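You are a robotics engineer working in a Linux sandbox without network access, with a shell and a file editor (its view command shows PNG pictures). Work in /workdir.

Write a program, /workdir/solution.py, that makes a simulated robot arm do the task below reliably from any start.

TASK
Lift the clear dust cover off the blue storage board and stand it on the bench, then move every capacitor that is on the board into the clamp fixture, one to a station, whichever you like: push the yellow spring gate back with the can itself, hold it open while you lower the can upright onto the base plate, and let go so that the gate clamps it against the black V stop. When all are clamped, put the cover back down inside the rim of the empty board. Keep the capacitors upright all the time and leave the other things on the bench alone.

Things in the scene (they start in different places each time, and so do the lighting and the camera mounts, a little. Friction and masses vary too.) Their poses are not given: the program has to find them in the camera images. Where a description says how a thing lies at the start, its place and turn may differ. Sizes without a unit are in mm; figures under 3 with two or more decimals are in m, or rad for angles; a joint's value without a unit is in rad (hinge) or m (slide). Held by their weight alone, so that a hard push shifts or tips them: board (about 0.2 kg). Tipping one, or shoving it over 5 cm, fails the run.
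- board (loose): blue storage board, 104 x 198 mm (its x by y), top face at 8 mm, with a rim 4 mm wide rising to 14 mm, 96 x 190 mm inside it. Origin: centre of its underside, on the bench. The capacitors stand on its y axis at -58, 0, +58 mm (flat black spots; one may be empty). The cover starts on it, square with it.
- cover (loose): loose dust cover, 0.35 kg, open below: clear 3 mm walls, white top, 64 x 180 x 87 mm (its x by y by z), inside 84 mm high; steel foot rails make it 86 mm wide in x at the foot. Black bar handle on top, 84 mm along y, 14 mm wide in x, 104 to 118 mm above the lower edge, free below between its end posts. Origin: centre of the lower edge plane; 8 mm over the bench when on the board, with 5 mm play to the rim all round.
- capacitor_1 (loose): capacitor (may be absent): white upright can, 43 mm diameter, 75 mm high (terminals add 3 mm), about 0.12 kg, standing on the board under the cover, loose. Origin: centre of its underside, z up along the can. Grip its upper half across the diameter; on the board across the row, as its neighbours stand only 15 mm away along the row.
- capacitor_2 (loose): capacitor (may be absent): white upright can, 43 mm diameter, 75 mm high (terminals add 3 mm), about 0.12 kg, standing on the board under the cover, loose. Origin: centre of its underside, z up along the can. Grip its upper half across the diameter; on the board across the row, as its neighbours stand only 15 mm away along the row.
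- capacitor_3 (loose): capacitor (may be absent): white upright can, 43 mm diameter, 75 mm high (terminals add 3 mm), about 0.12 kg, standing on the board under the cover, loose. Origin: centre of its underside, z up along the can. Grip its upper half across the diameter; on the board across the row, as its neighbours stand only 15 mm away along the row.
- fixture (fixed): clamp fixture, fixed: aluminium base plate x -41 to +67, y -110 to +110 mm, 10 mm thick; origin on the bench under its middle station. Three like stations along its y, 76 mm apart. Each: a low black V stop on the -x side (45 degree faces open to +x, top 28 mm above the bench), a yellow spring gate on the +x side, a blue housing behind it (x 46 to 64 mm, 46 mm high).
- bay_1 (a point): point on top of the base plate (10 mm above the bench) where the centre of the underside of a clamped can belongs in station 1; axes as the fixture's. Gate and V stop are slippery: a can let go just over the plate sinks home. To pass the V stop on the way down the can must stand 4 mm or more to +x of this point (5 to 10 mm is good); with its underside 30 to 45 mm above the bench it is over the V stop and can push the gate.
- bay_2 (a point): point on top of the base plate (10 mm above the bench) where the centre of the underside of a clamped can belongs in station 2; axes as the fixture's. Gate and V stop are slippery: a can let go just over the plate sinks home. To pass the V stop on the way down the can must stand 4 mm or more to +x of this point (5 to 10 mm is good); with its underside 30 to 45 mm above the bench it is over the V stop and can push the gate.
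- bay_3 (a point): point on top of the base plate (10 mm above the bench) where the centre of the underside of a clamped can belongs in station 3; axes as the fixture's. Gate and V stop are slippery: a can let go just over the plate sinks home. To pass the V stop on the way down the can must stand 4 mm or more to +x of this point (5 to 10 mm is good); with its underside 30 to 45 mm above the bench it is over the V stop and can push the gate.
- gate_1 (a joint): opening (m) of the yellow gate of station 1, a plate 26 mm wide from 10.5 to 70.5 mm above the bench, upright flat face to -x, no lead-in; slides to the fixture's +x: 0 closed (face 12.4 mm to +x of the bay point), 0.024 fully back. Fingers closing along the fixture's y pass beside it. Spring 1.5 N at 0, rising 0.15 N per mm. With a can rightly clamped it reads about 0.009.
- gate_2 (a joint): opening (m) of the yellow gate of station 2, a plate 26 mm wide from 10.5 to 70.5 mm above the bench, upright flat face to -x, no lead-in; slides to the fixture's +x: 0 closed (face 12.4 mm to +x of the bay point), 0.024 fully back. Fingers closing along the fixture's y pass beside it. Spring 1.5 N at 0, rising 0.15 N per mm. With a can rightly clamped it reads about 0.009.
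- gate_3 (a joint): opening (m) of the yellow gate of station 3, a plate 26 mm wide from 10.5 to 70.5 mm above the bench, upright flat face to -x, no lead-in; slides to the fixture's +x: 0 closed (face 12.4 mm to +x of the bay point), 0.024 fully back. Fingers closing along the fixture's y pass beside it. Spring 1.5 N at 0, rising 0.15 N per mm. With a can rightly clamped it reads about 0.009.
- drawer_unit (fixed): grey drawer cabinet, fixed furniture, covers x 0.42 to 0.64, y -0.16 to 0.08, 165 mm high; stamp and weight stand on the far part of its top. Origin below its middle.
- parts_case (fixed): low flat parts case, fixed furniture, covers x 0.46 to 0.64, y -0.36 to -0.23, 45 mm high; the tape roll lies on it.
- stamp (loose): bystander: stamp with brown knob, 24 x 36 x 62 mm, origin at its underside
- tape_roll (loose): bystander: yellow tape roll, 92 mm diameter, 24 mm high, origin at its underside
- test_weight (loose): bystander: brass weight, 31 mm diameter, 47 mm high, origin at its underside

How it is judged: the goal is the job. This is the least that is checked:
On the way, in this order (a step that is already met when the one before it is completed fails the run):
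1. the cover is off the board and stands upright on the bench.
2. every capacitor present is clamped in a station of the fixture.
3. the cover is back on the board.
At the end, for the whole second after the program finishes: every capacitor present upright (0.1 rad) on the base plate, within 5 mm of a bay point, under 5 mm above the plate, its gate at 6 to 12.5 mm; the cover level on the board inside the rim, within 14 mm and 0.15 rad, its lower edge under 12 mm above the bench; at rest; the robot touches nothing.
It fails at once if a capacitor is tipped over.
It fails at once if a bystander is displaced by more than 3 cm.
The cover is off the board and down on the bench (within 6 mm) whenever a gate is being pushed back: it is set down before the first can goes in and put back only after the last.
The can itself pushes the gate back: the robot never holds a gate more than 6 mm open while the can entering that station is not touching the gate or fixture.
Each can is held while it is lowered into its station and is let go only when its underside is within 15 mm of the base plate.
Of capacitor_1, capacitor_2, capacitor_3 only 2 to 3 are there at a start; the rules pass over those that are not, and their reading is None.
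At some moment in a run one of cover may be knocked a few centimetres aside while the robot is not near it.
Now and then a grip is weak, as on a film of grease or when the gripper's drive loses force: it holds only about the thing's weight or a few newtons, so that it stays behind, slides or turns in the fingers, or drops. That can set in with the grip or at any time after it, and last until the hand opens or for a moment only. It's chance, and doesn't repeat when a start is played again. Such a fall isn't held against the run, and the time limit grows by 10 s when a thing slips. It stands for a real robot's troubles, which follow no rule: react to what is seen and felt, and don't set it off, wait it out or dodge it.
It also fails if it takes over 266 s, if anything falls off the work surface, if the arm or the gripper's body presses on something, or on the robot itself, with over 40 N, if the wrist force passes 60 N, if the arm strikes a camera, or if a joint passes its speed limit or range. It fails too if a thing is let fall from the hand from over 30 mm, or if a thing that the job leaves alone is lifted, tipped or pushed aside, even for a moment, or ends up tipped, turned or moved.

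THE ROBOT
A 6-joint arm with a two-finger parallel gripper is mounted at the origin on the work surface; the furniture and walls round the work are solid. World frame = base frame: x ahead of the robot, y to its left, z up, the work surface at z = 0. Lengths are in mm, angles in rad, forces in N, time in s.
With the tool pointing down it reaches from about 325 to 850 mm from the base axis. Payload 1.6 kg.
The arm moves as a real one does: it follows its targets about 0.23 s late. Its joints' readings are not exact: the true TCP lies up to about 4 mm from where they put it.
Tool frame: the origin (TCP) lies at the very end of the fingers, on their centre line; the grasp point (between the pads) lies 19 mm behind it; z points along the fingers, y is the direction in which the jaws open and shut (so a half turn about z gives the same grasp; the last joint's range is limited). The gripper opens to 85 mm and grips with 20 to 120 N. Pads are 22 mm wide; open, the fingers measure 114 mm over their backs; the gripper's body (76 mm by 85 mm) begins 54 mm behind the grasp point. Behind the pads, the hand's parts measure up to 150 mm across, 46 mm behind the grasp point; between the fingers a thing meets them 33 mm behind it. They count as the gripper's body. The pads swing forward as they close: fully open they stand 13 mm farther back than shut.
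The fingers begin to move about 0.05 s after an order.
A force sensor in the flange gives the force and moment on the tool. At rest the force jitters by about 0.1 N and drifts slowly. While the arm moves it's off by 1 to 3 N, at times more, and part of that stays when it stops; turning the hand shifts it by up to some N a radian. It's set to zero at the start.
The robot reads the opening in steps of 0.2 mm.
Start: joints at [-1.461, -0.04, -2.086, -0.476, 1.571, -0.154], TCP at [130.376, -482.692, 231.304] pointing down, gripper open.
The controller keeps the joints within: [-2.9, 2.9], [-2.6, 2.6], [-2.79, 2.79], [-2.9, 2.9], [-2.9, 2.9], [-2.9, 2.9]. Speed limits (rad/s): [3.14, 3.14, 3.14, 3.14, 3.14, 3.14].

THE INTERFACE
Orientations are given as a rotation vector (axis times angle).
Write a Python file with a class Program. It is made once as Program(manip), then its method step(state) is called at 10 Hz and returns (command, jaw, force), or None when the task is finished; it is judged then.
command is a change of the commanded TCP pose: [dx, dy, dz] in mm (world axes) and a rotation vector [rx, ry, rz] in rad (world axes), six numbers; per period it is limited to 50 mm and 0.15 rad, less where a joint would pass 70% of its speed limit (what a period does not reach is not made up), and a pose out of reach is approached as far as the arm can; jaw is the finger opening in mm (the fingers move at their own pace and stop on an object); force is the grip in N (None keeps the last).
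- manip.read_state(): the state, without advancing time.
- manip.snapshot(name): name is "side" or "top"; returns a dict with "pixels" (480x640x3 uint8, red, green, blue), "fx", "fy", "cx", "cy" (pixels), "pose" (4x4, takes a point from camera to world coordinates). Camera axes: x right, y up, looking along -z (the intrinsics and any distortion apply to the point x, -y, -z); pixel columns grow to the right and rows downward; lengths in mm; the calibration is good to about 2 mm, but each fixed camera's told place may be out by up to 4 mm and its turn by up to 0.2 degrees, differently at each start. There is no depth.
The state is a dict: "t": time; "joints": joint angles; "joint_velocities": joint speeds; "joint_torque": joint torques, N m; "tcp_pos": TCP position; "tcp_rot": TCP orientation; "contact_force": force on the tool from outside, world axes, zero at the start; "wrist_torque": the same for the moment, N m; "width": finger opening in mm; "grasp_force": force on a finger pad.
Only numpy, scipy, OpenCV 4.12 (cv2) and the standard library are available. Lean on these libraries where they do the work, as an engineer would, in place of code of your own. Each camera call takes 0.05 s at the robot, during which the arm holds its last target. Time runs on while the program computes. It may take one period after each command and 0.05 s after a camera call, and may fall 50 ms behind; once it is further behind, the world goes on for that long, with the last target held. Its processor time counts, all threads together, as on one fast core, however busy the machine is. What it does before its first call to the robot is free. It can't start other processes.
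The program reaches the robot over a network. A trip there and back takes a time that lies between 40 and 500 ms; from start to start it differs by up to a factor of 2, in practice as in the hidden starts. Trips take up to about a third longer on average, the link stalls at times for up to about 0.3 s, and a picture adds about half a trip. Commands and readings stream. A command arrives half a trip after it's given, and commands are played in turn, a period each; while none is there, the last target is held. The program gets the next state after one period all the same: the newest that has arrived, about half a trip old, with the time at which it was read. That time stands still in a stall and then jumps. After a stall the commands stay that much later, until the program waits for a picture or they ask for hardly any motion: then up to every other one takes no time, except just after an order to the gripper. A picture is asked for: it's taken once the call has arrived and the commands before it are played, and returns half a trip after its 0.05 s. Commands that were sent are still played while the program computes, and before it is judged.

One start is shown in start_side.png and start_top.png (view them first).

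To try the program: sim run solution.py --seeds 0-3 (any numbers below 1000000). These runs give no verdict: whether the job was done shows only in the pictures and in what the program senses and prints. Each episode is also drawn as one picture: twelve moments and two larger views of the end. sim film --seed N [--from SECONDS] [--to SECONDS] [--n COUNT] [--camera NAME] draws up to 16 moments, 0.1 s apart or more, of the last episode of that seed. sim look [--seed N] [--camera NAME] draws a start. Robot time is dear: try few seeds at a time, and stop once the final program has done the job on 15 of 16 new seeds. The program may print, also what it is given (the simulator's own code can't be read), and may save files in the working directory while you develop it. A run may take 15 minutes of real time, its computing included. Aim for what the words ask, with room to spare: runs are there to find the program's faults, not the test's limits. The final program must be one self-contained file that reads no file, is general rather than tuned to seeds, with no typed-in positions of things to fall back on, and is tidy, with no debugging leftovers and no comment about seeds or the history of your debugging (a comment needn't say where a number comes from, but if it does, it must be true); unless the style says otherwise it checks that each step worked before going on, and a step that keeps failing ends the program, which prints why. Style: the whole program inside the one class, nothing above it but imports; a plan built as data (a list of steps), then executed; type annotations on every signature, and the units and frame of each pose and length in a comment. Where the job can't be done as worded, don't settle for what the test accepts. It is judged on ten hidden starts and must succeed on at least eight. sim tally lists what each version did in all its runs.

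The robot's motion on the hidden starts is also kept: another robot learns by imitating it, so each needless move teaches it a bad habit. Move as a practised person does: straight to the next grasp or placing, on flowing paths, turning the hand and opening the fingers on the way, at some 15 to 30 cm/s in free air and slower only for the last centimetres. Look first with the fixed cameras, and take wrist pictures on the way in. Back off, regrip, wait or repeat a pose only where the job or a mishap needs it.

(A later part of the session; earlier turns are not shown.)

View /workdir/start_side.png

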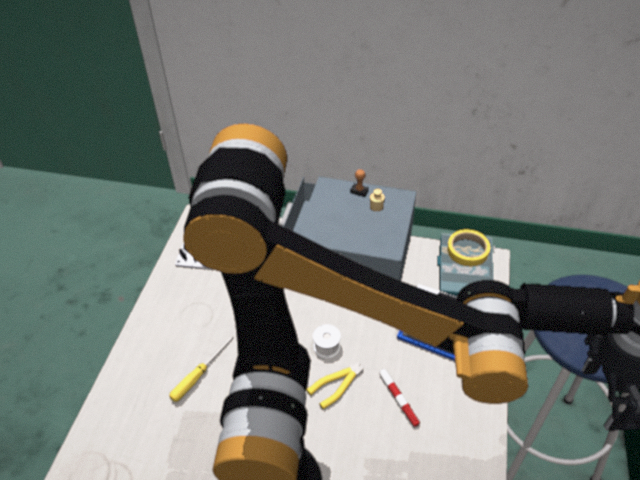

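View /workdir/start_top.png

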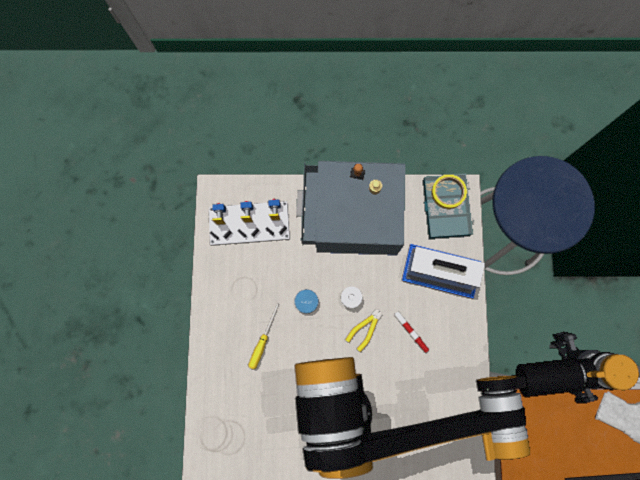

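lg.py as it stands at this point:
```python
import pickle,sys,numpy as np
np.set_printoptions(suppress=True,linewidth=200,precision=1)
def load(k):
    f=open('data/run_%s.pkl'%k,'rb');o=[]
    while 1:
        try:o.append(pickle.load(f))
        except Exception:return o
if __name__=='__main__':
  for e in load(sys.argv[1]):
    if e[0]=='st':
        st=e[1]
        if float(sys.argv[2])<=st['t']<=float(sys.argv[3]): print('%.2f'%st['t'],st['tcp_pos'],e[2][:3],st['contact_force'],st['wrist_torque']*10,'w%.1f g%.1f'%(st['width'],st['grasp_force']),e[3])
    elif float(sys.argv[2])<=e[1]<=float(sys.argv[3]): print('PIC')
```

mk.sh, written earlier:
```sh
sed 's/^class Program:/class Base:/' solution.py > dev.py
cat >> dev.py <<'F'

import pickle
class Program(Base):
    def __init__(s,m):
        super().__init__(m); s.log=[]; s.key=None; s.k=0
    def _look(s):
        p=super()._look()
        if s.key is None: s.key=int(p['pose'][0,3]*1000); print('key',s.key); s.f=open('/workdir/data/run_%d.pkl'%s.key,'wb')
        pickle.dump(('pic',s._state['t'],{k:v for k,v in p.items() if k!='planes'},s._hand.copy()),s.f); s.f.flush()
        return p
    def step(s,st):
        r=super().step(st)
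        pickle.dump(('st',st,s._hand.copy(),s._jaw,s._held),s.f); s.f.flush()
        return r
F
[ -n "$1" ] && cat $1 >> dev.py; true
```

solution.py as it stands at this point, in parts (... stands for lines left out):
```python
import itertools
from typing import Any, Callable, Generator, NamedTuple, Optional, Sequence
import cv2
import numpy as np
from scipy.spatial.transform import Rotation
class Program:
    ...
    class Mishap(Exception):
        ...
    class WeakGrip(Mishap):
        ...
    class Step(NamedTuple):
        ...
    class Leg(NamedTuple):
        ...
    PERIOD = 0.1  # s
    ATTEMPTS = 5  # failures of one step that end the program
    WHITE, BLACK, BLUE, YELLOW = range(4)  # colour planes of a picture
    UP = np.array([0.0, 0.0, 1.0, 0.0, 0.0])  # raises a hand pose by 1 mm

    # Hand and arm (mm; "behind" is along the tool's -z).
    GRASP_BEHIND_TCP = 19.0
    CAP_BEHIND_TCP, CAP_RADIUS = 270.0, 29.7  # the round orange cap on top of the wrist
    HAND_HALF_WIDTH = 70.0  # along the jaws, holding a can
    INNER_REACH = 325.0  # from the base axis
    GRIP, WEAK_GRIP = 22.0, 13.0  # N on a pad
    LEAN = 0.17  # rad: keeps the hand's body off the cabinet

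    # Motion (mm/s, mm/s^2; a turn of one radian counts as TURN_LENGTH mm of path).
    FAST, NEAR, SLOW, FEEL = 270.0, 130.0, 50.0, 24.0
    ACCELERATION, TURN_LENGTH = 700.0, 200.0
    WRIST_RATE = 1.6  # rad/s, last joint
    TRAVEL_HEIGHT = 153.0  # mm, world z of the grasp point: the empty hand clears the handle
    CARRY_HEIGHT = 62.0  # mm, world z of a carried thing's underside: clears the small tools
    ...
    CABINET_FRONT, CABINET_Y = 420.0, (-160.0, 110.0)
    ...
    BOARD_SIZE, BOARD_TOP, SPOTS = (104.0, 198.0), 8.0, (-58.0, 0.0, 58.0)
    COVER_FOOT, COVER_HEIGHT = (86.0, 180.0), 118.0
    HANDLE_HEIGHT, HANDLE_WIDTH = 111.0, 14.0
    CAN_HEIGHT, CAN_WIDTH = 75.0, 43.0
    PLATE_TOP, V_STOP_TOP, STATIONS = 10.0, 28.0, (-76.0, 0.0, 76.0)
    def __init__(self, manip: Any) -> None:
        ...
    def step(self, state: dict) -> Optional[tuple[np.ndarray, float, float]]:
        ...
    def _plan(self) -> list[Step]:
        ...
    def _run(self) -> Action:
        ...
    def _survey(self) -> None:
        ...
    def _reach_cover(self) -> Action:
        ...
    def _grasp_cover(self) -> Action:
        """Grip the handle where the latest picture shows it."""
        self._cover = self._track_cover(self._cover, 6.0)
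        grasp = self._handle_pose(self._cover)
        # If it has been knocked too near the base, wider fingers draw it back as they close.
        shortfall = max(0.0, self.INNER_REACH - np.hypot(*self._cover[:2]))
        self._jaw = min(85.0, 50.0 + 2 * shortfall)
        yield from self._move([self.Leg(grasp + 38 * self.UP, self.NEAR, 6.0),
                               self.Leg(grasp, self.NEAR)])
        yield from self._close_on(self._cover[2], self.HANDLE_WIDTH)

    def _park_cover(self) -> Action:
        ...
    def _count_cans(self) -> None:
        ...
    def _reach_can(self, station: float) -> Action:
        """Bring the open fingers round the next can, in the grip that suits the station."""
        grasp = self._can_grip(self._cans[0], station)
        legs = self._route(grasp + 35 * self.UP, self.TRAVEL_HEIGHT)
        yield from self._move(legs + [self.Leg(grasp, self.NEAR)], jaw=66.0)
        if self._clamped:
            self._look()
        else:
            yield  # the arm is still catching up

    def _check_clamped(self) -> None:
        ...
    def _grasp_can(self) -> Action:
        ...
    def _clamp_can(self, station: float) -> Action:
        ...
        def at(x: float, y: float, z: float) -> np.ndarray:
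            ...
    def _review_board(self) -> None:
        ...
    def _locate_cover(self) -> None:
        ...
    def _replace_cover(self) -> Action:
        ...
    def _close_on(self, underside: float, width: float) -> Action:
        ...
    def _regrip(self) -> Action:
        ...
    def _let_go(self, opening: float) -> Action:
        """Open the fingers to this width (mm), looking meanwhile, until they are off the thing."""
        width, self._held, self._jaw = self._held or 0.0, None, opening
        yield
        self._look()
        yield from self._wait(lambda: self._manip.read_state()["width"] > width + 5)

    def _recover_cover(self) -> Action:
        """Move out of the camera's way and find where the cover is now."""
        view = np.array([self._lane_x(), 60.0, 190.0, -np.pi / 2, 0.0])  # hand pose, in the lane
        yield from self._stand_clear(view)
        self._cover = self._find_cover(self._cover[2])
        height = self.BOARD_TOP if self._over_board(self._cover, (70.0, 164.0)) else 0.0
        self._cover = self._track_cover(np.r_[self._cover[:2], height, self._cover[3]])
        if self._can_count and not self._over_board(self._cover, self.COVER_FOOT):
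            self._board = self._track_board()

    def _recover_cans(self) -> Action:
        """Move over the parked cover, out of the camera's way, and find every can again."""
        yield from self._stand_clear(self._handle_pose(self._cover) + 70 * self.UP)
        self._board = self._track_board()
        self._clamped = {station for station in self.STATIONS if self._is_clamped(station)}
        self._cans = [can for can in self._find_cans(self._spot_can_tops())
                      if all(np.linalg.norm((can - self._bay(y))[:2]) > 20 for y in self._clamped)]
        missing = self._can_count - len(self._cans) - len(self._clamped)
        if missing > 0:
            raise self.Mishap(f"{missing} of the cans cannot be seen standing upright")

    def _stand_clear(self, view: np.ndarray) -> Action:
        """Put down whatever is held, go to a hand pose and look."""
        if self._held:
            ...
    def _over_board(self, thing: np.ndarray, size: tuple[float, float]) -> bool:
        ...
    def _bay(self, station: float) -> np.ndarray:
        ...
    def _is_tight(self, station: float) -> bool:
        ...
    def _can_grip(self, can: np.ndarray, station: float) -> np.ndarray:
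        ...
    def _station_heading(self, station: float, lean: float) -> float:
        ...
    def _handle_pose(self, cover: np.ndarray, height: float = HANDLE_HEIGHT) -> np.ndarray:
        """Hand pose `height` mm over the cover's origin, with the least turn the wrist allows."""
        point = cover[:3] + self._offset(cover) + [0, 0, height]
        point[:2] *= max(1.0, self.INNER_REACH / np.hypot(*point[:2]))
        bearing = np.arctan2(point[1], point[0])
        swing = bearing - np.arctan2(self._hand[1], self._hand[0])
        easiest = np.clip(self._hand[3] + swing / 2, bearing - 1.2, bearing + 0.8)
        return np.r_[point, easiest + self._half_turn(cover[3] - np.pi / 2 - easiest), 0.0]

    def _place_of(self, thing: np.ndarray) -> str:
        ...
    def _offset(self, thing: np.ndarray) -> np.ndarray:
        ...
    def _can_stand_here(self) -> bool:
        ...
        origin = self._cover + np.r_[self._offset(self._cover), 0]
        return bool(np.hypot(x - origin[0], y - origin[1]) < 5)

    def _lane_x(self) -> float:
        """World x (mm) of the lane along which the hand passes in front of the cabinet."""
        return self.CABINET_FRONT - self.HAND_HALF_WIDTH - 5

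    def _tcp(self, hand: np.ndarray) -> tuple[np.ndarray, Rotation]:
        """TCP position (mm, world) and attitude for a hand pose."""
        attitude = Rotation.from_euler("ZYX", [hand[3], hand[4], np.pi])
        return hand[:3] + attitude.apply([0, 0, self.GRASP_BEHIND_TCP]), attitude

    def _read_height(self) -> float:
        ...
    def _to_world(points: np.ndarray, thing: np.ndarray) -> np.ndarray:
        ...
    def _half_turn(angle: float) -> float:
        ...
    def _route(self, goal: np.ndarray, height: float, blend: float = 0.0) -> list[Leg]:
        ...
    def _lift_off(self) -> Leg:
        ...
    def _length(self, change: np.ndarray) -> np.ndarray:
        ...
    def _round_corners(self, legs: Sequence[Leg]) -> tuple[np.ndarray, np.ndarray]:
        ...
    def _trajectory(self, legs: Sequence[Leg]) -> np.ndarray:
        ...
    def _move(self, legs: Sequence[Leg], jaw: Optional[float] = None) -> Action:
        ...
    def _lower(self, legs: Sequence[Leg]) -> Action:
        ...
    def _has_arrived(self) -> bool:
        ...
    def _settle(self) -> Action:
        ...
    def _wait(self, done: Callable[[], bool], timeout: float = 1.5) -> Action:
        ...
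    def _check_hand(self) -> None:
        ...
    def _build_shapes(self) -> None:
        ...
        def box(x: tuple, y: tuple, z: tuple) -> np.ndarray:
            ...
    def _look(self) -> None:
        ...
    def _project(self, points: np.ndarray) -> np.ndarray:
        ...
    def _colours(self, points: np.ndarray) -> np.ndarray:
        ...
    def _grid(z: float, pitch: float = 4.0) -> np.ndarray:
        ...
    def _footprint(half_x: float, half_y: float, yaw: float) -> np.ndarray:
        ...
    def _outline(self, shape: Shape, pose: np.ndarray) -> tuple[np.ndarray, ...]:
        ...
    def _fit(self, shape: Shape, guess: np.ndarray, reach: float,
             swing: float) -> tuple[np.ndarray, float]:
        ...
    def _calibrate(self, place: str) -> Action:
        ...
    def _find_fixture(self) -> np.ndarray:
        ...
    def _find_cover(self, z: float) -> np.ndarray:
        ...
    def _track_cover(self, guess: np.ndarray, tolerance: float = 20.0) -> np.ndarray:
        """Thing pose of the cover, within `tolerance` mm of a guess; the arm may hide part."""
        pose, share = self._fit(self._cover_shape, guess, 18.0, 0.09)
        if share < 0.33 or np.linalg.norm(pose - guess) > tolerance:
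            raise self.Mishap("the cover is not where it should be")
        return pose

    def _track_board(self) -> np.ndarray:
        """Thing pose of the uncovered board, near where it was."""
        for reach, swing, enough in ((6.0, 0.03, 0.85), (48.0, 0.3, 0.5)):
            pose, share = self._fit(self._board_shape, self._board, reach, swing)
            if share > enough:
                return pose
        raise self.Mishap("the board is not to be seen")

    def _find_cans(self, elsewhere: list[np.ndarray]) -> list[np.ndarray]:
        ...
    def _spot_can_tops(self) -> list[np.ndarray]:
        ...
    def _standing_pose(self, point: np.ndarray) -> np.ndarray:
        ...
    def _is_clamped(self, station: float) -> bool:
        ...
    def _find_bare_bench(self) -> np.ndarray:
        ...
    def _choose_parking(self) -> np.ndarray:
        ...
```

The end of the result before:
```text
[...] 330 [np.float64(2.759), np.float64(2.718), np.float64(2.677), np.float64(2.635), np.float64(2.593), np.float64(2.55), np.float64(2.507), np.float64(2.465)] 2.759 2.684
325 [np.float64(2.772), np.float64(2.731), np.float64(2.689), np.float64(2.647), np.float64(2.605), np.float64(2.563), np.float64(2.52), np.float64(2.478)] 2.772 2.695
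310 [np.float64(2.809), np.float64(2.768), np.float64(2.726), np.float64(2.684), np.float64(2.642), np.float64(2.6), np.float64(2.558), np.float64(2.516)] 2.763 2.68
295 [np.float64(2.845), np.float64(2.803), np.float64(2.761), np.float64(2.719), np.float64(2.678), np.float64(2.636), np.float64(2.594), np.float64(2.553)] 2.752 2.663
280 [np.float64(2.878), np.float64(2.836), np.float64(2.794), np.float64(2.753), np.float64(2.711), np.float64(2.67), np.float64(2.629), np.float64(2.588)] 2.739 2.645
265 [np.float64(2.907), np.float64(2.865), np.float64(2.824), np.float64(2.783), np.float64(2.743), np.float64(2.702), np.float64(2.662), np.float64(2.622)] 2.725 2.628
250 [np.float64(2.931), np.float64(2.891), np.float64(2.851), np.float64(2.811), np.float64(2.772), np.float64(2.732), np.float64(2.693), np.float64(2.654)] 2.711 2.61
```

```bash
cd /workdir; cp solution.py sol_v49.py; python3 - <<'E'
s=open('solution.py').read()
def rep(a,b):
    global s
    assert s.count(a)==1,a
    s=s.replace(a,b)
rep('''        grasp = self._handle_pose(self._cover)
        # If it has been knocked too near the base, wider fingers draw it back as they close.
        shortfall = max(0.0, self.INNER_REACH - np.hypot(*self._cover[:2]))
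        self._jaw = min(85.0, 50.0 + 2 * shortfall)
        yield from self._move([self.Leg(grasp + 38 * self.UP, self.NEAR, 6.0),
''','''        grasp = self._handle_pose(self._cover)
        grasp[2] += 25 * self._tilt(grasp)  # keeps the lower finger off the cover's top
        yield from self._move([self.Leg(grasp + 38 * self.UP, self.NEAR, 6.0),
''')
rep('''        point[:2] *= max(1.0, self.INNER_REACH / np.hypot(*point[:2]))
''','')
rep('''        attitude = Rotation.from_euler("ZYX", [hand[3], hand[4], np.pi])
        return''','''        tangent = np.array([-hand[1], hand[0], 0.0]) / np.hypot(*hand[:2])
        attitude = (Rotation.from_rotvec(self._tilt(hand) * tangent)
                    * Rotation.from_euler("ZYX", [hand[3], hand[4], np.pi]))
        return''')
rep('''    def _tcp(self, hand''','''    def _tilt(self, hand: np.ndarray) -> float:
        """Outward tilt (rad) the hand needs to reach a hand pose that is close to the base."""
        return max(0.0, 1 - np.hypot(*hand[:2]) / self.INNER_REACH)

    def _tcp(self, hand''')
rep("# from the base axis","# from the base axis, with the hand upright")
rep('''        """Move out of the camera's way and find where the cover is now."""
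        view = np.array([self._lane_x(), 60.0, 190.0, -np.pi / 2, 0.0])  # hand pose, in the lane
        yield from self._stand_clear(view)
        self._cover''','''        """Find the cover again from above; if the arm hides too much of it, from the lane."""
        above = np.r_[self._hand[:2], max(self._hand[2], self.TRAVEL_HEIGHT), self._hand[3:]]
        try:
            yield from self._find_cover_from(above)
        except self.Mishap:
            yield from self._find_cover_from(np.array([self._lane_x(), 60, 190, -np.pi / 2, 0]))

    def _find_cover_from(self, view: np.ndarray) -> Action:
        """Go to a hand pose and find the cover, and the board if that is to be covered next."""
        yield from self._stand_clear(view)
        self._cover''')
open('solution.py','w').write(s)
E
awk 'length>100' solution.py; sh mk.sh; sim run dev.py --seeds 103-105
```

```text
seed 103: ran (46.97 s, 0.05 s of it while the program computed)
  peaks (forces smoothed over 0.04 s; joint_speed as a share of its limit): {'wrist_N': 18.29, 'joint_speed': 0.5}
  printed:
    key 191610
    31.7 s: could not grasp the cover: the cover is not where it should be.
    Done: 2 capacitors clamped and the cover is back.
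seed 104: ran (44.99 s)
  peaks (forces smoothed over 0.04 s; joint_speed as a share of its limit): {'wrist_N': 16.54, 'joint_speed': 0.36}
  printed:
    key 180858
    4.2 s: could not park the cover: it slipped out of the fingers.
    Done: 2 capacitors clamped and the cover is back.
seed 105: ran (58.78 s)
  peaks (forces smoothed over 0.04 s; joint_speed as a share of its limit): {'wrist_N': 14.11, 'joint_speed': 0.5}
  printed:
    key 190883
    44.2 s: could not grasp the cover: the cover is not where it should be.
    Done: 3 capacitors clamped and the cover is back.
seed 103 drawn, picture: /workdir/pics/film_53_103.png
seed 104 drawn, picture: /workdir/pics/film_53_104.png
seed 105 drawn, picture: /workdir/pics/film_53_105.png
3 run
```

```bash
cd /workdir; cat > t3.py <<'E'
import lg,off,numpy as np,cv2
P=off.P;ims=[]
for k,t0 in((191610,28),(190883,40),(180858,30)):
    L=lg.load(k);row=[]
    for e in [e for e in L if e[0]=='pic' and e[1]>t0]:
        off.look(e[2])
        try: c=P._find_cover(0.0); print(k,e[1],c,np.hypot(*c[:2]),e[3],P._fit(P._cover_shape,c,3,.03)[1])
        except Exception as x: print(k,e[1],x,e[3])
        row.append(cv2.resize(e[2]['pixels'][200:440,330:570,::-1],None,fx=1.4,fy=1.4))
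    ims.append(np.hstack(row[:4]))
cv2.imwrite('a.png',np.vstack(ims))
E
python3 t3.py; python3 lg.py 180858 35 41.5
```

View /workdir/a.png

```text
191610 31.7417 the cover is not to be seen standing upright [ 176.    -307.3    153.      -0.092    0.   ]
191610 32.0083 the cover is not to be seen standing upright [ 176.    -307.3    153.      -0.092    0.   ]
191610 35.5083 [ 162.    -279.3      0.       1.446] 322.8815417455758 [345.     60.    190.     -1.571   0.   ] 0.9946808510638298
191610 38.5917 the cover is not to be seen standing upright [ 160.    -287.6    153.      -3.269    0.   ]
191610 42.4667 the cover is not to be seen standing upright [ 363.4   -273.2    148.853   -1.838    0.   ]
191610 44.375 the cover is not to be seen standing upright [ 364.1   -275.9    126.116   -1.841    0.   ]
191610 44.7 the cover is not to be seen standing upright [ 364.1   -275.9    126.116   -1.841    0.   ]
191610 45.4667 [ 365.7   -267.3      0.      -0.268] 452.9743701358831 [ 364.1   -275.9    186.116   -1.841    0.   ] 0.6444444444444445
190883 44.1917 [ 126.3   -268.4      0.       1.476] 296.6315054069611 [ 137.3  -279.6   153.     -0.06    0.  ] 0.574468085106383
190883 44.475 the cover is not to be seen standing upright [ 137.3  -279.6   153.     -0.06    0.  ]
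190883 48.025 [ 126.4   -268.       0.       1.472] 296.31226771769 [345.     60.    190.     -1.571   0.   ] 1.0
190883 51.1833 [ 126.3   -268.3      0.       1.472] 296.54102582947945 [ 123.1  -274.3   153.     -3.24    0.  ] 0.5691489361702128
190883 54.7583 [ 383.    -286.4      0.      -0.424] 478.24048343903297 [ 374.9   -288.     151.351   -1.982    0.   ] 0.6222222222222222
190883 56.5167 [ 378.3   -284.7      0.      -0.401] 473.46064250368266 [ 374.6   -290.7    122.851   -1.975    0.   ] 0.6277777777777778
190883 57.2833 [ 378.3   -284.3      0.      -0.404] 473.22022357460594 [ 374.6   -290.7    182.851   -1.975    0.   ] 0.65
180858 31.9 [  48.7   -270.7      0.      -1.561] 275.0457780079527 [543.862 268.196  74.61   -0.049   0.17 ] 1.0
180858 36.8667 [  48.6   -271.       0.       1.585] 275.3233735083166 [  51.   -271.4   153.      0.01    0.  ] 0.5989847715736041
180858 40.5167 [ 333.6   -277.3      0.      -0.512] 433.8020862098291 [ 332.3   -273.     153.589    1.107    0.   ] 0.5967741935483871
180858 42.475 [ 330.4   -275.6      0.      -0.455] 430.25518009664916 [ 330.6   -273.7    128.873    1.11     0.   ] 0.6344086021505376
180858 42.7333 [ 331.4   -275.       0.      -0.457] 430.6401746237803 [ 330.6   -273.7    128.873    1.11     0.   ] 0.6129032258064516
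180858 43.5 [ 331.    -274.3      0.      -0.455] 429.8854382274422 [ 330.6   -273.7    188.873    1.11     0.   ] 0.6236559139784946
35.07 [ 345.4 -134.9  135.1] [ 307.7 -207.6  153. ] [-1.6  3.5  0.5] [-0.  -0.5 -0.6] w50.0 g0.0 50.0
35.17 [ 340.7 -158.7  135.1] [ 283.4 -215.   153. ] [-1.3  3.1  1.1] [-0.2 -0.4 -0.5] w50.0 g0.0 50.0
35.26 [ 334.  -177.1  135.9] [ 257.7 -221.2  153. ] [0.9 1.1 0.6] [-0.5 -0.5 -0.4] w50.0 g0.0 50.0
35.37 [ 319.9 -194.   135.8] [ 232.  -227.4  153. ] [-0.2  2.1 -0.3] [-0.2 -0.2 -0.5] w50.0 g0.0 50.0
35.47 [ 301.7 -206.1  136.5] [ 206.3 -233.7  153. ] [ 0.2  1.7 -0. ] [-0.2 -0.2 -0.2] w50.0 g0.0 50.0
35.57 [ 279.3 -215.5  136.8] [ 180.6 -239.9  153. ] [ 0.3  2.4 -0.7] [ 0.  -0.1 -0.4] w50.0 g0.0 50.0
35.67 [ 255.2 -223.   136.8] [ 154.9 -246.2  153. ] [-1.3  2.8  0.2] [-0.   0.  -0.5] w50.0 g0.0 50.0
35.77 [ 230.7 -229.6  136.7] [ 129.2 -252.4  153. ] [-1.2  3.7 -0.3] [-0.1 -0.  -0.4] w50.0 g0.0 50.0
35.87 [ 205.2 -236.4  136.5] [ 103.5 -258.6  153. ] [-1.2  2.5 -0. ] [-0.4 -0.2 -0.4] w50.0 g0.0 50.0
35.97 [ 179.3 -242.2  135.8] [  80.6 -264.2  153. ] [-0.4  1.8 -0.6] [-0.3 -0.3 -0.4] w50.0 g0.0 50.0
36.07 [ 153.3 -247.4  134.7] [  64.2 -268.2  153. ] [-0.2  1.5  0.1] [-0.6 -0.4 -0.4] w50.0 g0.0 50.0
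36.17 [ 128.1 -253.2  134.6] [  54.4 -270.6  153. ] [-1.9  1.9 -0. ] [-0.9 -0.3 -0.5] w50.0 g0.0 50.0
36.27 [ 104.4 -258.6  134.6] [  51.  -271.4  153. ] [-1.7  2.  -0.2] [-0.8 -0.3 -0.4] w50.0 g0.0 50.0
36.37 [  83.9 -262.8  134.6] [  51.  -271.4  153. ] [-0.4  2.5 -0.6] [-1.   0.  -0.3] w50.0 g0.0 50.0
36.47 [  69.5 -265.6  134.6] [  51.  -271.4  153. ] [-0.8  2.2  0.9] [-1.1  0.2 -0.4] w50.0 g0.0 50.0
36.57 [  60.4 -267.2  134.6] [  51.  -271.4  153. ] [-0.4  2.1  0.6] [-1.1  0.2 -0.4] w50.0 g0.0 50.0
36.67 [  55.4 -268.1  134.6] [  51.  -271.4  153. ] [-1.   2.6  0.2] [-1.   0.  -0.4] w50.0 g0.0 50.0
36.77 [  53.5 -268.6  134.7] [  51.  -271.4  153. ] [-0.5  2.2 -0.1] [-0.9 -0.  -0.3] w50.0 g0.0 50.0
PIC
36.87 [  52.2 -268.9  134.8] [  50.7 -271.7  150. ] [-0.4  2.1  0.2] [-1.  -0.  -0.2] w50.0 g0.0 50.0
37.12 [  50.9 -269.2  134.9] [  50.7 -271.7  140.5] [-0.4  2.3  0.3] [-1.  -0.2 -0.4] w50.0 g0.0 50.0
37.22 [  50.7 -269.1  134.6] [  50.7 -271.7  128. ] [-0.5  2.1 -0.5] [-0.7 -0.1 -0.4] w50.0 g0.0 50.0
37.32 [  50.6 -270.5  133.2] [  50.7 -271.7  118.1] [-1.3  2.1  0.5] [-0.9 -0.2 -0.5] w50.0 g0.0 50.0
37.42 [  50.8 -270.4  126.7] [  50.7 -271.7  114.7] [-0.8  1.8  0.4] [-1.  -0.  -0.4] w50.0 g0.0 50.0
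37.51 [  50.8 -270.5  118.6] [  50.7 -271.7  114.7] [-1.2  2.4  0.1] [-1.  -0.1 -0.4] w50.0 g0.0 0.0
37.62 [  50.8 -270.3  109.1] [  50.7 -271.7  114.7] [-0.9  2.9 -0.1] [-1.  -0.1 -0.4] w50.0 g0.0 0.0
37.72 [  50.5 -270.1  103. ] [  50.7 -271.7  114.7] [-1.   2.2 -0.3] [-0.9 -0.1 -0.5] w39.2 g0.0 0.0
37.82 [  50.2 -270.    99.8] [  50.7 -271.7  114.7] [-1.   1.8  0.4] [-1.   0.1 -0.3] w24.1 g0.0 0.0
37.92 [  50.1 -270.6   98.8] [  50.7 -271.7  117.3] [-0.7  4.2  9.5] [ 2.9  0.1 -0.6] w14.6 g21.3 0.0
38.02 [  50.  -271.    98.6] [  50.7 -271.7  120.8] [-0.3  5.3 10.8] [ 4.2  0.1 -0.7] w14.6 g22.5 0.0
38.12 [  50.  -271.1   98.6] [  50.7 -271.7  124.2] [-0.6  4.3  9.8] [ 3.4 -0.2 -0.7] w14.6 g22.5 0.0
38.22 [  50.1 -270.2   98.6] [  50.7 -271.7  130. ] [-1.1  0.4  3.8] [-5.   0.3 -0.2] w14.6 g22.6 0.0
38.32 [  50.2 -268.7   99.5] [  50.7 -271.7  142.2] [-0.9  1.9 -1.1] [-3.3 -0.3 -0.4] w14.3 g21.4 0.0
38.42 [  50.3 -267.9  102. ] [  51.1 -271.7  154.7] [-1.1  2.4 -3.3] [-1.9 -0.2 -0.5] w14.1 g22.9 0.0
38.52 [  50.2 -268.5  107.5] [  55.5 -271.7  161. ] [-1.4  2.7 -3.1] [-2.1 -0.2 -0.7] w14.1 g22.9 0.0
38.62 [  50.2 -268.8  115.5] [  65.7 -271.8  162.6] [-0.9  2.4 -2.9] [-1.7 -0.3 -0.4] w14.1 g22.8 0.0
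38.72 [  50.6 -269.4  125.2] [  82.4 -271.8  162.6] [-1.5  2.5 -2.3] [-1.8  0.1 -0.5] w14.1 g22.8 0.0
38.82 [  53.3 -269.6  133.3] [ 105.6 -272.   162.6] [-1.5  3.3 -1.2] [-1.7  0.3 -0.4] w14.1 g22.8 0.0
38.92 [  59.2 -269.8  138.6] [ 131.5 -272.1  162.6] [-2.3  2.2 -3.1] [-1.6  1.2 -0.4] w14.1 g22.8 0.0
39.02 [  71.2 -269.8  141.1] [ 157.4 -272.2  162.6] [-1.7  3.5 -2.6] [-0.8 -0.  -0.7] w14.1 g22.2 0.0
39.12 [  88.3 -271.2  143. ] [ 183.4 -272.3  162.6] [-1.8  3.3 -2.7] [-1.1  0.4 -0.5] w14.1 g22.4 0.0
39.22 [ 109.8 -273.7  144.9] [ 209.3 -272.4  162.6] [-2.1  3.1 -2.5] [-1.3  0.1 -0.6] w14.1 g22.7 0.0
39.32 [ 133.9 -274.9  145.1] [ 235.2 -272.6  162.6] [-2.5  3.5 -2.5] [-0.7  0.  -0.5] w14.1 g22.3 0.0
39.42 [ 159.6 -274.6  144.5] [ 261.1 -272.7  162.6] [-2.2  2.3 -1.7] [-0.9 -0.3 -0.7] w14.1 g22.9 0.0
39.52 [ 185.  -273.9  143.8] [ 286.8 -272.8  162.6] [-2.4  2.3 -3.2] [-0.1 -0.  -0.6] w14.1 g22.3 0.0
39.62 [ 210.2 -274.4  144.4] [ 307.7 -272.9  162.6] [-1.8  3.6 -2. ] [ 0.1  0.1 -0.7] w14.1 g22.1 0.0
39.72 [ 235.7 -274.6  144.8] [ 322.1 -273.   162.6] [-3.2  2.2 -3.3] [ 0.1  0.2 -0.8] w14.1 g22.1 0.0
39.82 [ 261.1 -274.6  145. ] [ 330.  -273.   161.9] [-2.3  2.3 -3.1] [ 0.1  0.1 -0.6] w14.1 g22.1 0.0
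39.91 [ 282.6 -274.1  144.9] [ 332.3 -273.   156.9] [-1.9  2.6 -3.4] [ 0.2 -0.7 -0.5] w14.1 g22.4 0.0
40.02 [ 302.9 -273.7  144.6] [ 332.3 -273.   153.6] [-2.6  3.  -2.4] [ 0.1 -0.6 -0.6] w14.1 g22.2 0.0
40.12 [ 316.2 -273.3  143.6] [ 332.3 -273.   153.6] [-2.8  2.4 -1.7] [-0.  -0.4 -0.7] w14.1 g22.3 0.0
40.22 [ 324.3 -273.2  141. ] [ 332.3 -273.   153.6] [-2.9  1.8 -2.2] [ 0.  -0.3 -0.5] w14.1 g22.2 0.0
40.32 [ 328.4 -273.1  138.2] [ 332.3 -273.   153.6] [-2.8  2.2 -2.1] [ 0.  -0.  -0.5] w14.1 g22.1 0.0
40.42 [ 330.4 -273.2  136.5] [ 332.3 -273.   153.6] [-3.4  1.7 -2.3] [-0.1  0.1 -0.6] w14.1 g22.1 0.0
PIC
40.52 [ 331.4 -273.4  135.8] [ 331.7 -273.3  150.6] [-3.8  1.6 -2.2] [-0.   0.2 -0.7] w14.1 g22.1 0.0
40.77 [ 331.8 -273.9  135.2] [ 331.  -273.5  147.2] [-3.3  1.9 -2.2] [ 0.   0.2 -0.4] w14.1 g22.0 0.0
40.88 [ 332.2 -274.1  135. ] [ 330.7 -273.7  144.9] [-3.  2. -2.] [ 0.1  0.3 -0.4] w14.1 g21.9 0.0
40.98 [ 332.8 -274.6  134.4] [ 330.6 -273.7  142.6] [-3.1  1.7 -1.5] [-0.3 -0.1 -0.5] w14.1 g22.2 0.0
41.08 [ 332.4 -274.3  131.8] [ 330.6 -273.7  140.3] [-3.2  1.7 -2.4] [ 0.1  0.3 -0.4] w14.1 g22.0 0.0
41.17 [ 331.8 -274.1  129.1] [ 330.6 -273.7  138. ] [-2.2  2.  -2.7] [ 0.1  0.4 -0.3] w14.1 g22.0 0.0
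41.27 [ 331.3 -274.1  126.5] [ 330.6 -273.7  135.7] [-2.7  2.2 -2.2] [ 0.1  0.2 -0.3] w14.1 g22.0 0.0
41.38 [ 331.  -274.2  124. ] [ 330.6 -273.7  133.4] [-3.5  1.6 -2. ] [-0.1  0.2 -0.6] w14.1 g22.0 0.0
41.48 [ 330.9 -274.2  121.7] [ 330.6 -273.7  131.1] [-3.4  1.6 -1.7] [ 0.1  0.3 -0.5] w14.1 g22.0 0.0
```

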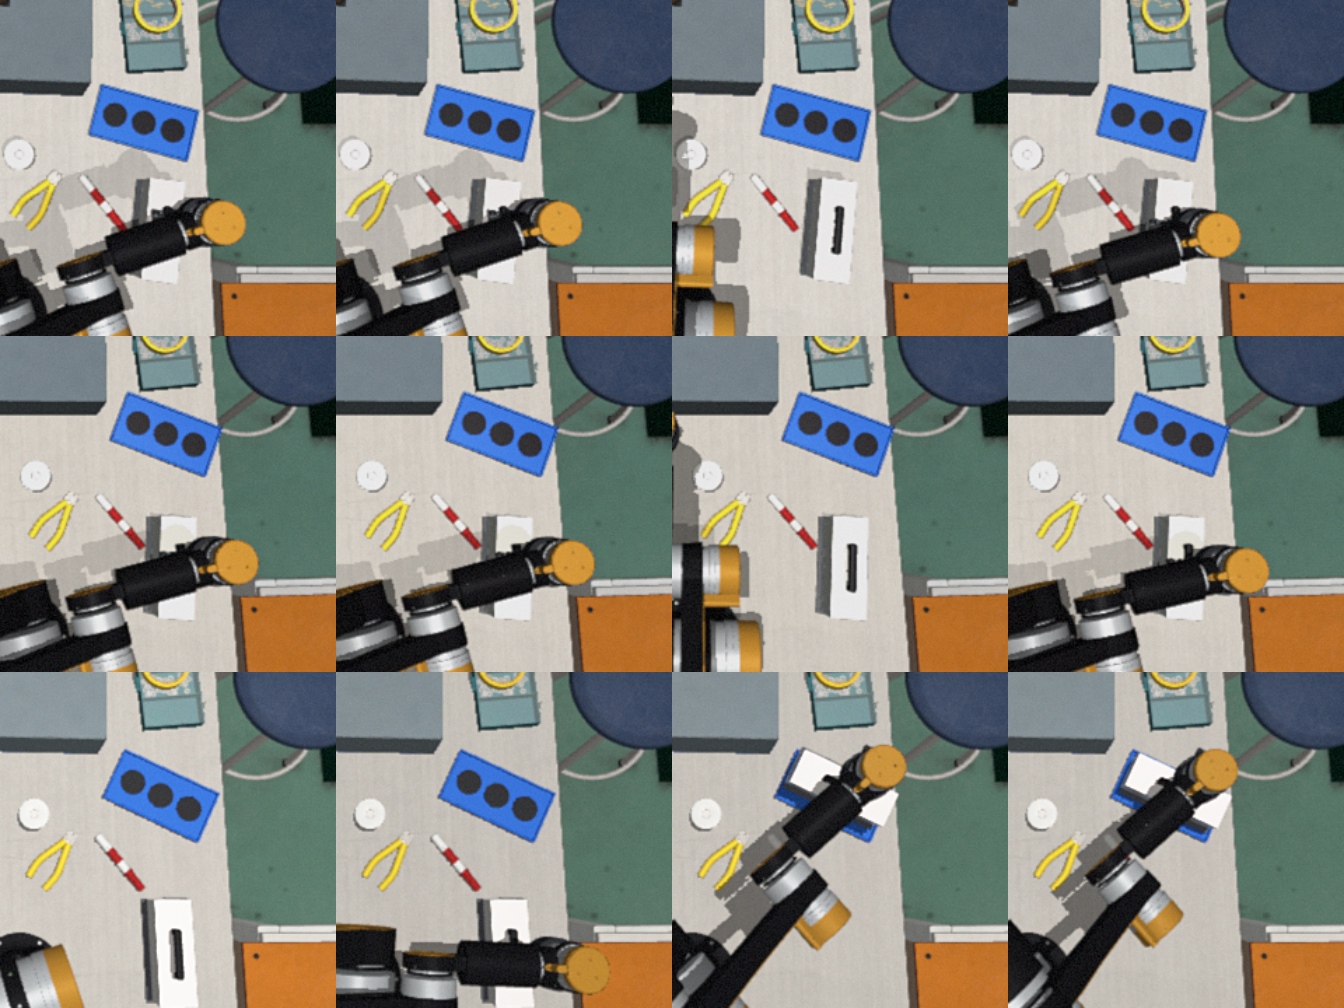

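```bash
cd /workdir; cat > t4.py <<'E'
import lg,off,numpy as np,glob,time,os
P=off.P;rng=np.random.default_rng(0)
for f in sorted(glob.glob('data/run_*'),key=os.path.getmtime)[-22:]:
    pics=[e for e in lg.load(f[9:-4]) if e[0]=='pic']
    for a,e in zip(pics,pics[1:]):
        h=e[3]
        if e[1]>20 and abs(h[2]-153)<4 and h[0]<260 and h[1]<-200:
            off.look(e[2]); tr,sh=P._fit(P._cover_shape,np.r_[h[:2],0,h[3]+np.pi/2],36,.18)
            out=[]
            for i in range(4):
                an=rng.uniform(0,6.3);g=tr+np.r_[70*np.cos(an),70*np.sin(an),0,rng.uniform(-.2,.2)]
                t=time.process_time();p,s=P._fit(P._cover_shape,g,75,.24);t=time.process_time()-t
                out.append('%.0f/%.2f'%(np.linalg.norm(p-tr),s))
            fs=[]
            for i in range(6):
                an=rng.uniform(0,6.3);g=tr+np.r_[125*np.cos(an),125*np.sin(an),0,rng.uniform(-.2,.2)]
                p,s=P._fit(P._cover_shape,g,75,.24)
                if np.linalg.norm(p-tr)>4: fs.append(s)
            print(f[9:-4],'%.2f'%sh,out,'false max %.2f'%max(fs),'%.2fs'%t)
E
python3 t4.py
```

```text
207527 0.62 ['0/0.61', '0/0.62', '0/0.61', '0/0.62'] false max 0.38 0.52s
186918 0.57 ['0/0.57', '0/0.58', '144/0.35', '0/0.59'] false max 0.36 0.52s
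193735 0.55 ['0/0.55', '0/0.55', '0/0.56', '0/0.56'] false max 0.34 0.53s
183283 0.62 ['0/0.62', '4/0.57', '0/0.63', '0/0.62'] false max 0.42 0.53s
205062 0.65 ['0/0.66', '0/0.65', '0/0.65', '0/0.66'] false max 0.37 0.55s
181314 0.54 ['0/0.53', '0/0.54', '0/0.54', '0/0.53'] false max 0.39 0.49s
183685 0.45 ['0/0.41', '0/0.45', '0/0.44', '0/0.44'] false max 0.30 0.52s
207484 0.60 ['0/0.60', '0/0.60', '0/0.60', '0/0.60'] false max 0.39 0.47s
211251 0.59 ['0/0.59', '0/0.58', '0/0.59', '0/0.59'] false max 0.39 0.53s
208587 0.62 ['0/0.61', '0/0.61', '0/0.61', '0/0.62'] false max 0.34 0.50s
203918 0.62 ['0/0.62', '0/0.62', '0/0.62', '0/0.62'] false max 0.42 0.49s
188457 0.61 ['0/0.61', '0/0.61', '0/0.61', '0/0.59'] false max 0.41 0.54s
204327 0.45 ['0/0.45', '0/0.45', '0/0.45', '0/0.46'] false max 0.34 0.51s
192441 0.60 ['0/0.61', '0/0.62', '0/0.62', '0/0.61'] false max 0.37 0.54s
187282 0.49 ['152/0.42', '0/0.52', '0/0.51', '0/0.51'] false max 0.38 0.49s
185622 0.51 ['0/0.50', '0/0.50', '0/0.51', '0/0.50'] false max 0.32 0.52s
177610 0.58 ['0/0.58', '0/0.58', '0/0.58', '0/0.58'] false max 0.36 0.57s
191610 0.54 ['0/0.54', '0/0.54', '0/0.53', '0/0.54'] false max 0.40 0.58s
191610 0.55 ['0/0.55', '133/0.33', '0/0.55', '132/0.33'] false max 0.41 0.58s
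191610 0.56 ['0/0.56', '0/0.56', '0/0.56', '0/0.57'] false max 0.42 0.58s
180858 0.60 ['0/0.60', '0/0.60', '0/0.60', '0/0.60'] false max 0.35 0.57s
190883 0.57 ['139/0.36', '0/0.57', '138/0.36', '0/0.57'] false max 0.32 0.52s
190883 0.55 ['0/0.55', '0/0.55', '140/0.36', '140/0.36'] false max 0.38 0.56s
190883 0.57 ['0/0.57', '0/0.56', '0/0.57', '0/0.57'] false max 0.38 0.50s
```

```bash
cd /workdir; python3 - <<'E'
s=open('solution.py').read()
i=s.index('    def _recover_cover(self)');j=s.index('    def _recover_cans(self)')
s=s[:i]+'''    def _recover_cover(self) -> Action:
        """Find the cover again from above or, if the arm hides too much, from the lane."""
        above = np.r_[self._hand[:2], max(self._hand[2], self.TRAVEL_HEIGHT), self._hand[3:]]
        lane = np.array([self._lane_x(), 60.0, 190.0, -np.pi / 2, 0.0])  # hand poses
        yield from self._stand_clear(above)
        try:
            self._update_cover(self._follow_cover())
        except self.Mishap:
            yield from self._stand_clear(lane)
            self._update_cover(self._find_cover(self._cover[2]))

    def _update_cover(self, cover: np.ndarray) -> None:
        """Adopt a thing pose for the cover, at the height of what it stands on; find the board."""
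        height = self.BOARD_TOP if self._over_board(cover, (70.0, 164.0)) else 0.0
        self._cover = self._track_cover(np.r_[cover[:2], height, cover[3]])
        if self._can_count and not self._over_board(self._cover, self.COVER_FOOT):
            self._board = self._track_board()

'''+s[j:]
s=s.replace('''    def _track_board(self)''','''    def _follow_cover(self) -> np.ndarray:
        """Thing pose of the cover after a knock or a slip, within 66 mm of where it was."""
        pose, share = self._fit(self._cover_shape, self._cover, 66.0, 0.24)
        if share < 0.5:
            raise self.Mishap("too little of the cover shows")
        return pose

    def _track_board(self)''')
s=s.replace('''        above = np.r_[self._hand[:2], max(self._hand[2], self.TRAVEL_HEIGHT), self._hand[3:]]
        lane = np.array([self._lane_x(), 60.0, 190.0, -np.pi / 2, 0.0])  # hand poses
''','''        above = self._hand + max(0.0, self.TRAVEL_HEIGHT - self._hand[2]) * self.UP
        lane = np.array([self._lane_x(), 60.0, 190.0, -np.pi / 2, 0.0])  # hand pose
''')
open('solution.py','w').write(s)
E
awk 'length>100' solution.py; sh mk.sh; sim run dev.py --seeds 101,103
```

```text
seed 101: ran (50.77 s)
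  peaks (forces smoothed over 0.04 s; joint_speed as a share of its limit): {'wrist_N': 26.6, 'joint_speed': 0.36}
  printed:
    key 186356
    Done: 3 capacitors clamped and the cover is back.
seed 103: ran (41.12 s, 0.14 s of it while the program computed)
  peaks (forces smoothed over 0.04 s; joint_speed as a share of its limit): {'wrist_N': 15.55, 'joint_speed': 0.3}
  printed:
    key 191610
    31.9 s: could not grasp the cover: the cover is not where it should be.
    Done: 2 capacitors clamped and the cover is back.
seed 101 drawn, picture: /workdir/pics/film_55_101.png
seed 103 drawn, picture: /workdir/pics/film_55_103.png
2 run
```

```bash
cd /workdir; python3 -c "
import lg,numpy as np
st=[e for e in lg.load(186356) if e[0]=='st']
f=np.array([np.linalg.norm(e[1]['contact_force']) for e in st]);i=f.argmax();print(st[i][1]['t'],f[i])
import os;t=st[i][1]['t'];os.system('python3 lg.py 186356 %f %f'%(t-1.5,t+1.2))"
```

View /workdir/pics/film_55_101.png

```text
8.72 [ 284.6 -257.8  134.5] [ 366.4 -224.5  152.2] [ 5.3 -1.   0.6] [-0.4  1.2  0.8] w66.0 g0.0 66.0
8.82 [ 308.6 -248.3  134.9] [ 378.  -220.   146.9] [ 4.5 -0.5  1.3] [-0.6  1.4  1. ] w66.0 g0.0 66.0
8.84 [ 314.6 -246.1  135.1] [ 384.9 -217.3  137.1] [ 4.9 -0.7  0.9] [-0.6  1.3  0.9] w66.0 g0.0 66.0
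8.84 [ 314.6 -246.1  135.1] [ 387.4 -216.3  121. ] [ 4.9 -0.7  0.9] [-0.6  1.3  0.9] w66.0 g0.0 66.0
9.12 [ 364.9 -224.1  131.7] [ 387.4 -216.3  103.3] [4.8 1.4 0.5] [-1.1  0.9  0.7] w66.0 g0.0 66.0
9.22 [ 372.6 -220.5  129.9] [ 387.4 -216.3   90.5] [3.1 0.4 0.6] [-1.1  0.9  0.5] w66.0 g0.0 66.0
9.32 [ 378.6 -218.4  126.3] [ 387.4 -216.3   78.1] [3.4 0.8 0.9] [-1.   1.   0.6] w66.0 g0.0 66.0
9.42 [ 383.7 -216.9  118.2] [ 387.4 -216.3   68.3] [2.9 0.6 1.2] [-1.4  1.5  0.6] w66.0 g0.0 66.0
9.52 [ 387.7 -216.6  106.6] [ 387.4 -216.3   65. ] [3.  0.6 1. ] [-1.3  1.   0.7] w66.0 g0.0 66.0
9.61 [ 389.1 -216.    93.8] [ 387.4 -216.3   65. ] [3.4 0.5 1. ] [-1.4  1.4  0.9] w66.0 g0.0 66.0
9.72 [ 389.9 -215.7   79.2] [ 387.4 -216.3   65. ] [3.4 1.3 1.4] [-1.4  1.4  0.8] w66.0 g0.0 0.0
9.82 [ 390.1 -215.4   67. ] [ 387.4 -216.3   65. ] [3.1 0.4 2.3] [-1.5  1.3  0.8] w66.0 g0.0 0.0
9.92 [ 389.9 -215.5   57.9] [ 387.4 -216.3   65. ] [3.8 0.3 2. ] [-1.5  1.5  0.9] w63.6 g0.0 0.0
10.02 [ 389.4 -215.7   52.5] [ 387.4 -216.3   65. ] [3.3 0.4 1. ] [-1.3  1.3  0.8] w49.2 g0.0 0.0
10.11 [ 390.2 -215.9   50.9] [ 387.4 -216.3   67.6] [-0.9  3.1 18.1] [ 9.2 10.6  2.4] w41.8 g22.6 0.0
10.22 [ 391.3 -216.4   50.9] [ 387.4 -216.3   71.2] [-3.4  3.5 26.4] [14.3 16.   3.1] w41.8 g23.5 0.0
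10.32 [ 391.7 -216.6   50.8] [ 387.4 -216.3   74.7] [-2.9  3.6 26.1] [13.3 15.   3. ] w41.8 g23.9 0.0
10.42 [ 391.6 -216.5   50.8] [ 387.4 -216.3   81.1] [ 0.3  1.3 19.9] [6.4 7.9 1.6] w41.8 g23.1 0.0
10.52 [ 390.6 -215.5   50.9] [ 387.4 -216.3   94.2] [ 4.8 -0.1  3.8] [-2.  -0.9  0.5] w41.8 g21.9 0.0
10.62 [ 389.  -214.5   51.9] [ 387.4 -216.3  110.2] [ 3.6  0.8 -1.6] [-1.5  1.2  0.8] w41.8 g22.5 0.0
10.72 [ 388.2 -213.6   55.3] [ 385.4 -215.5  119.6] [ 3.6  0.3 -1.7] [-1.6  1.1  0.9] w41.8 g22.5 0.0
10.82 [ 388.  -213.2   62.3] [ 378.7 -212.9  123.5] [ 3.8  0.2 -1.5] [-1.5  1.2  0.9] w41.8 g22.5 0.0
10.92 [ 388.3 -213.4   73.1] [ 365.9 -207.   123.7] [ 3.5  0.7 -1.2] [-1.6  1.1  0.8] w41.8 g22.5 0.0
11.02 [ 388.1 -213.2   84.7] [ 353.2 -195.5  123.7] [ 3.6  0.2 -1.1] [-1.7  0.9  0.8] w41.8 g22.5 0.0
11.12 [ 386.3 -211.7   94.3] [ 346.3 -180.5  123.7] [ 4.3 -0.8 -0.3] [-1.6  0.6  1. ] w41.8 g22.5 0.0
11.22 [ 380.7 -208.9  100.8] [ 345.  -161.3  123.7] [ 3.1  0.2 -0.6] [-1.6  0.6  0.7] w41.8 g22.5 0.0
11.32 [ 370.8 -203.5  103.8] [ 345.  -137.1  123.7] [ 2.9 -0.6 -0.1] [-2.4  1.7  0.9] w41.8 g22.5 0.0
11.42 [ 361.2 -193.9  105.2] [ 345.  -111.9  123.7] [2.6 0.6 1. ] [-2.2  1.6  0.7] w41.8 g22.5 0.0
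10.2167 26.871743627938976
```

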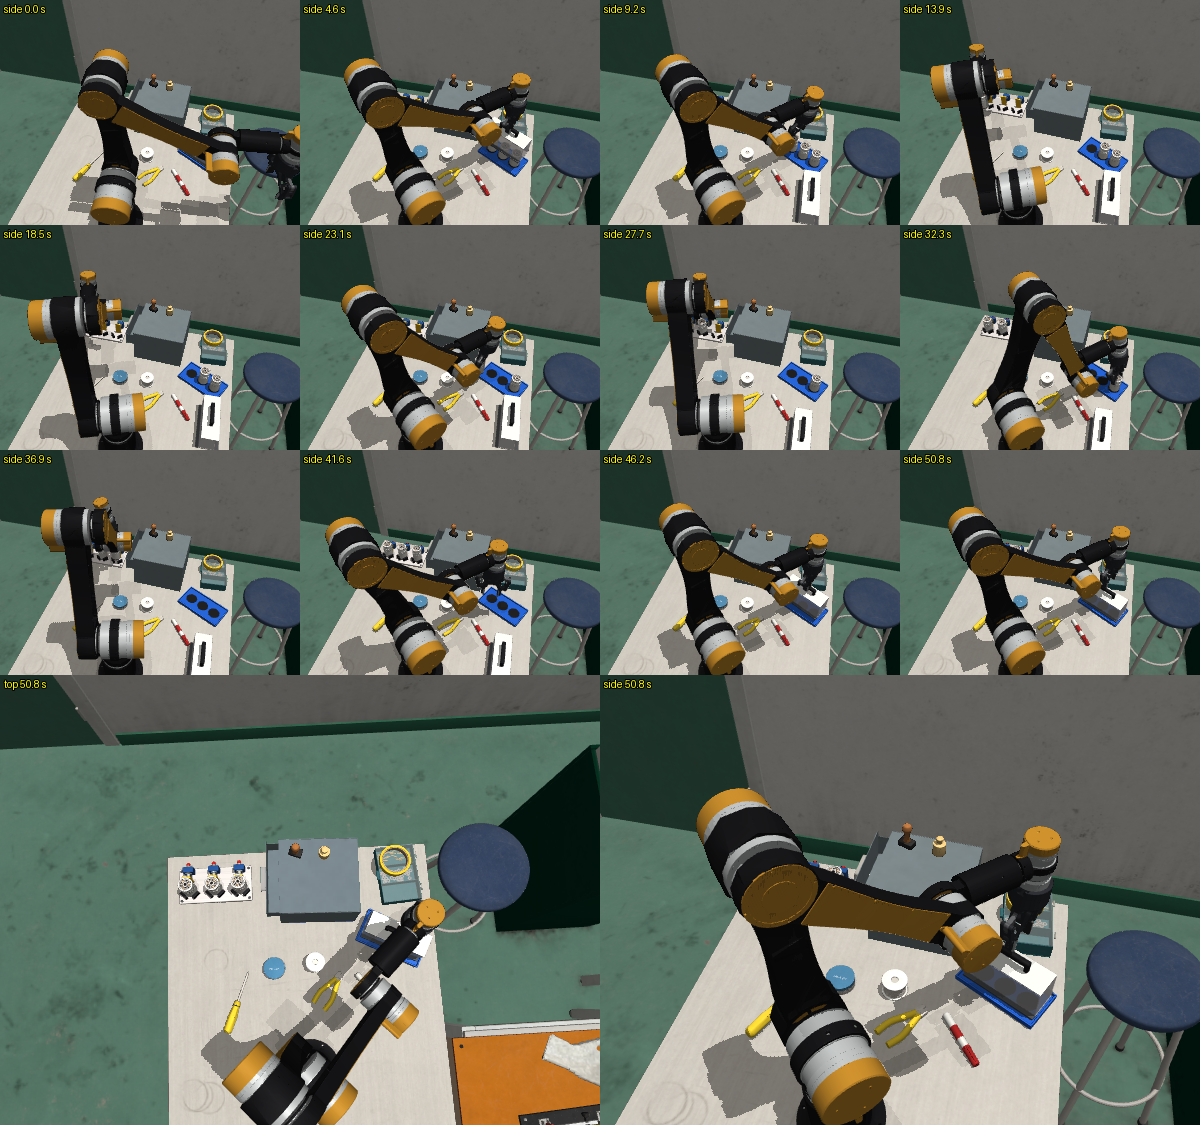

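```bash
cd /workdir; python3 - <<'E'
s=open('solution.py').read()
a='''        else:
            yield  # the arm is still catching up
'''
assert a in s
s=s.replace(a,'''        else:  # the arm covers the last 22 mm while the order to close travels and acts
            yield from self._wait(lambda: self._read_height() < grasp[2] + 22)
''')
open('solution.py','w').write(s)
E
sim run solution.py --seeds 200-203
```

```text
seed 200: ran (40.03 s)
  peaks (forces smoothed over 0.04 s; joint_speed as a share of its limit): {'wrist_N': 19.23, 'joint_speed': 0.37}
  printed:
    Done: 2 capacitors clamped and the cover is back.
seed 201: ran (39.3 s)
  peaks (forces smoothed over 0.04 s; joint_speed as a share of its limit): {'wrist_N': 13.93, 'joint_speed': 0.34}
  printed:
    Done: 2 capacitors clamped and the cover is back.
seed 202: ran (50.78 s)
  peaks (forces smoothed over 0.04 s; joint_speed as a share of its limit): {'wrist_N': 17.16, 'joint_speed': 0.32}
  printed:
    43.7 s: could not cover the board: the grip has gone weak.
    Done: 3 capacitors clamped and the cover is back.
seed 203: ran (51.14 s)
  peaks (forces smoothed over 0.04 s; joint_speed as a share of its limit): {'wrist_N': 12.35, 'joint_speed': 0.35}
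  printed:
    Done: 3 capacitors clamped and the cover is back.
seed 200 drawn, picture: /workdir/pics/film_59_200.png
seed 201 drawn, picture: /workdir/pics/film_59_201.png
seed 202 drawn, picture: /workdir/pics/film_59_202.png
seed 203 drawn, picture: /workdir/pics/film_59_203.png
4 run
```

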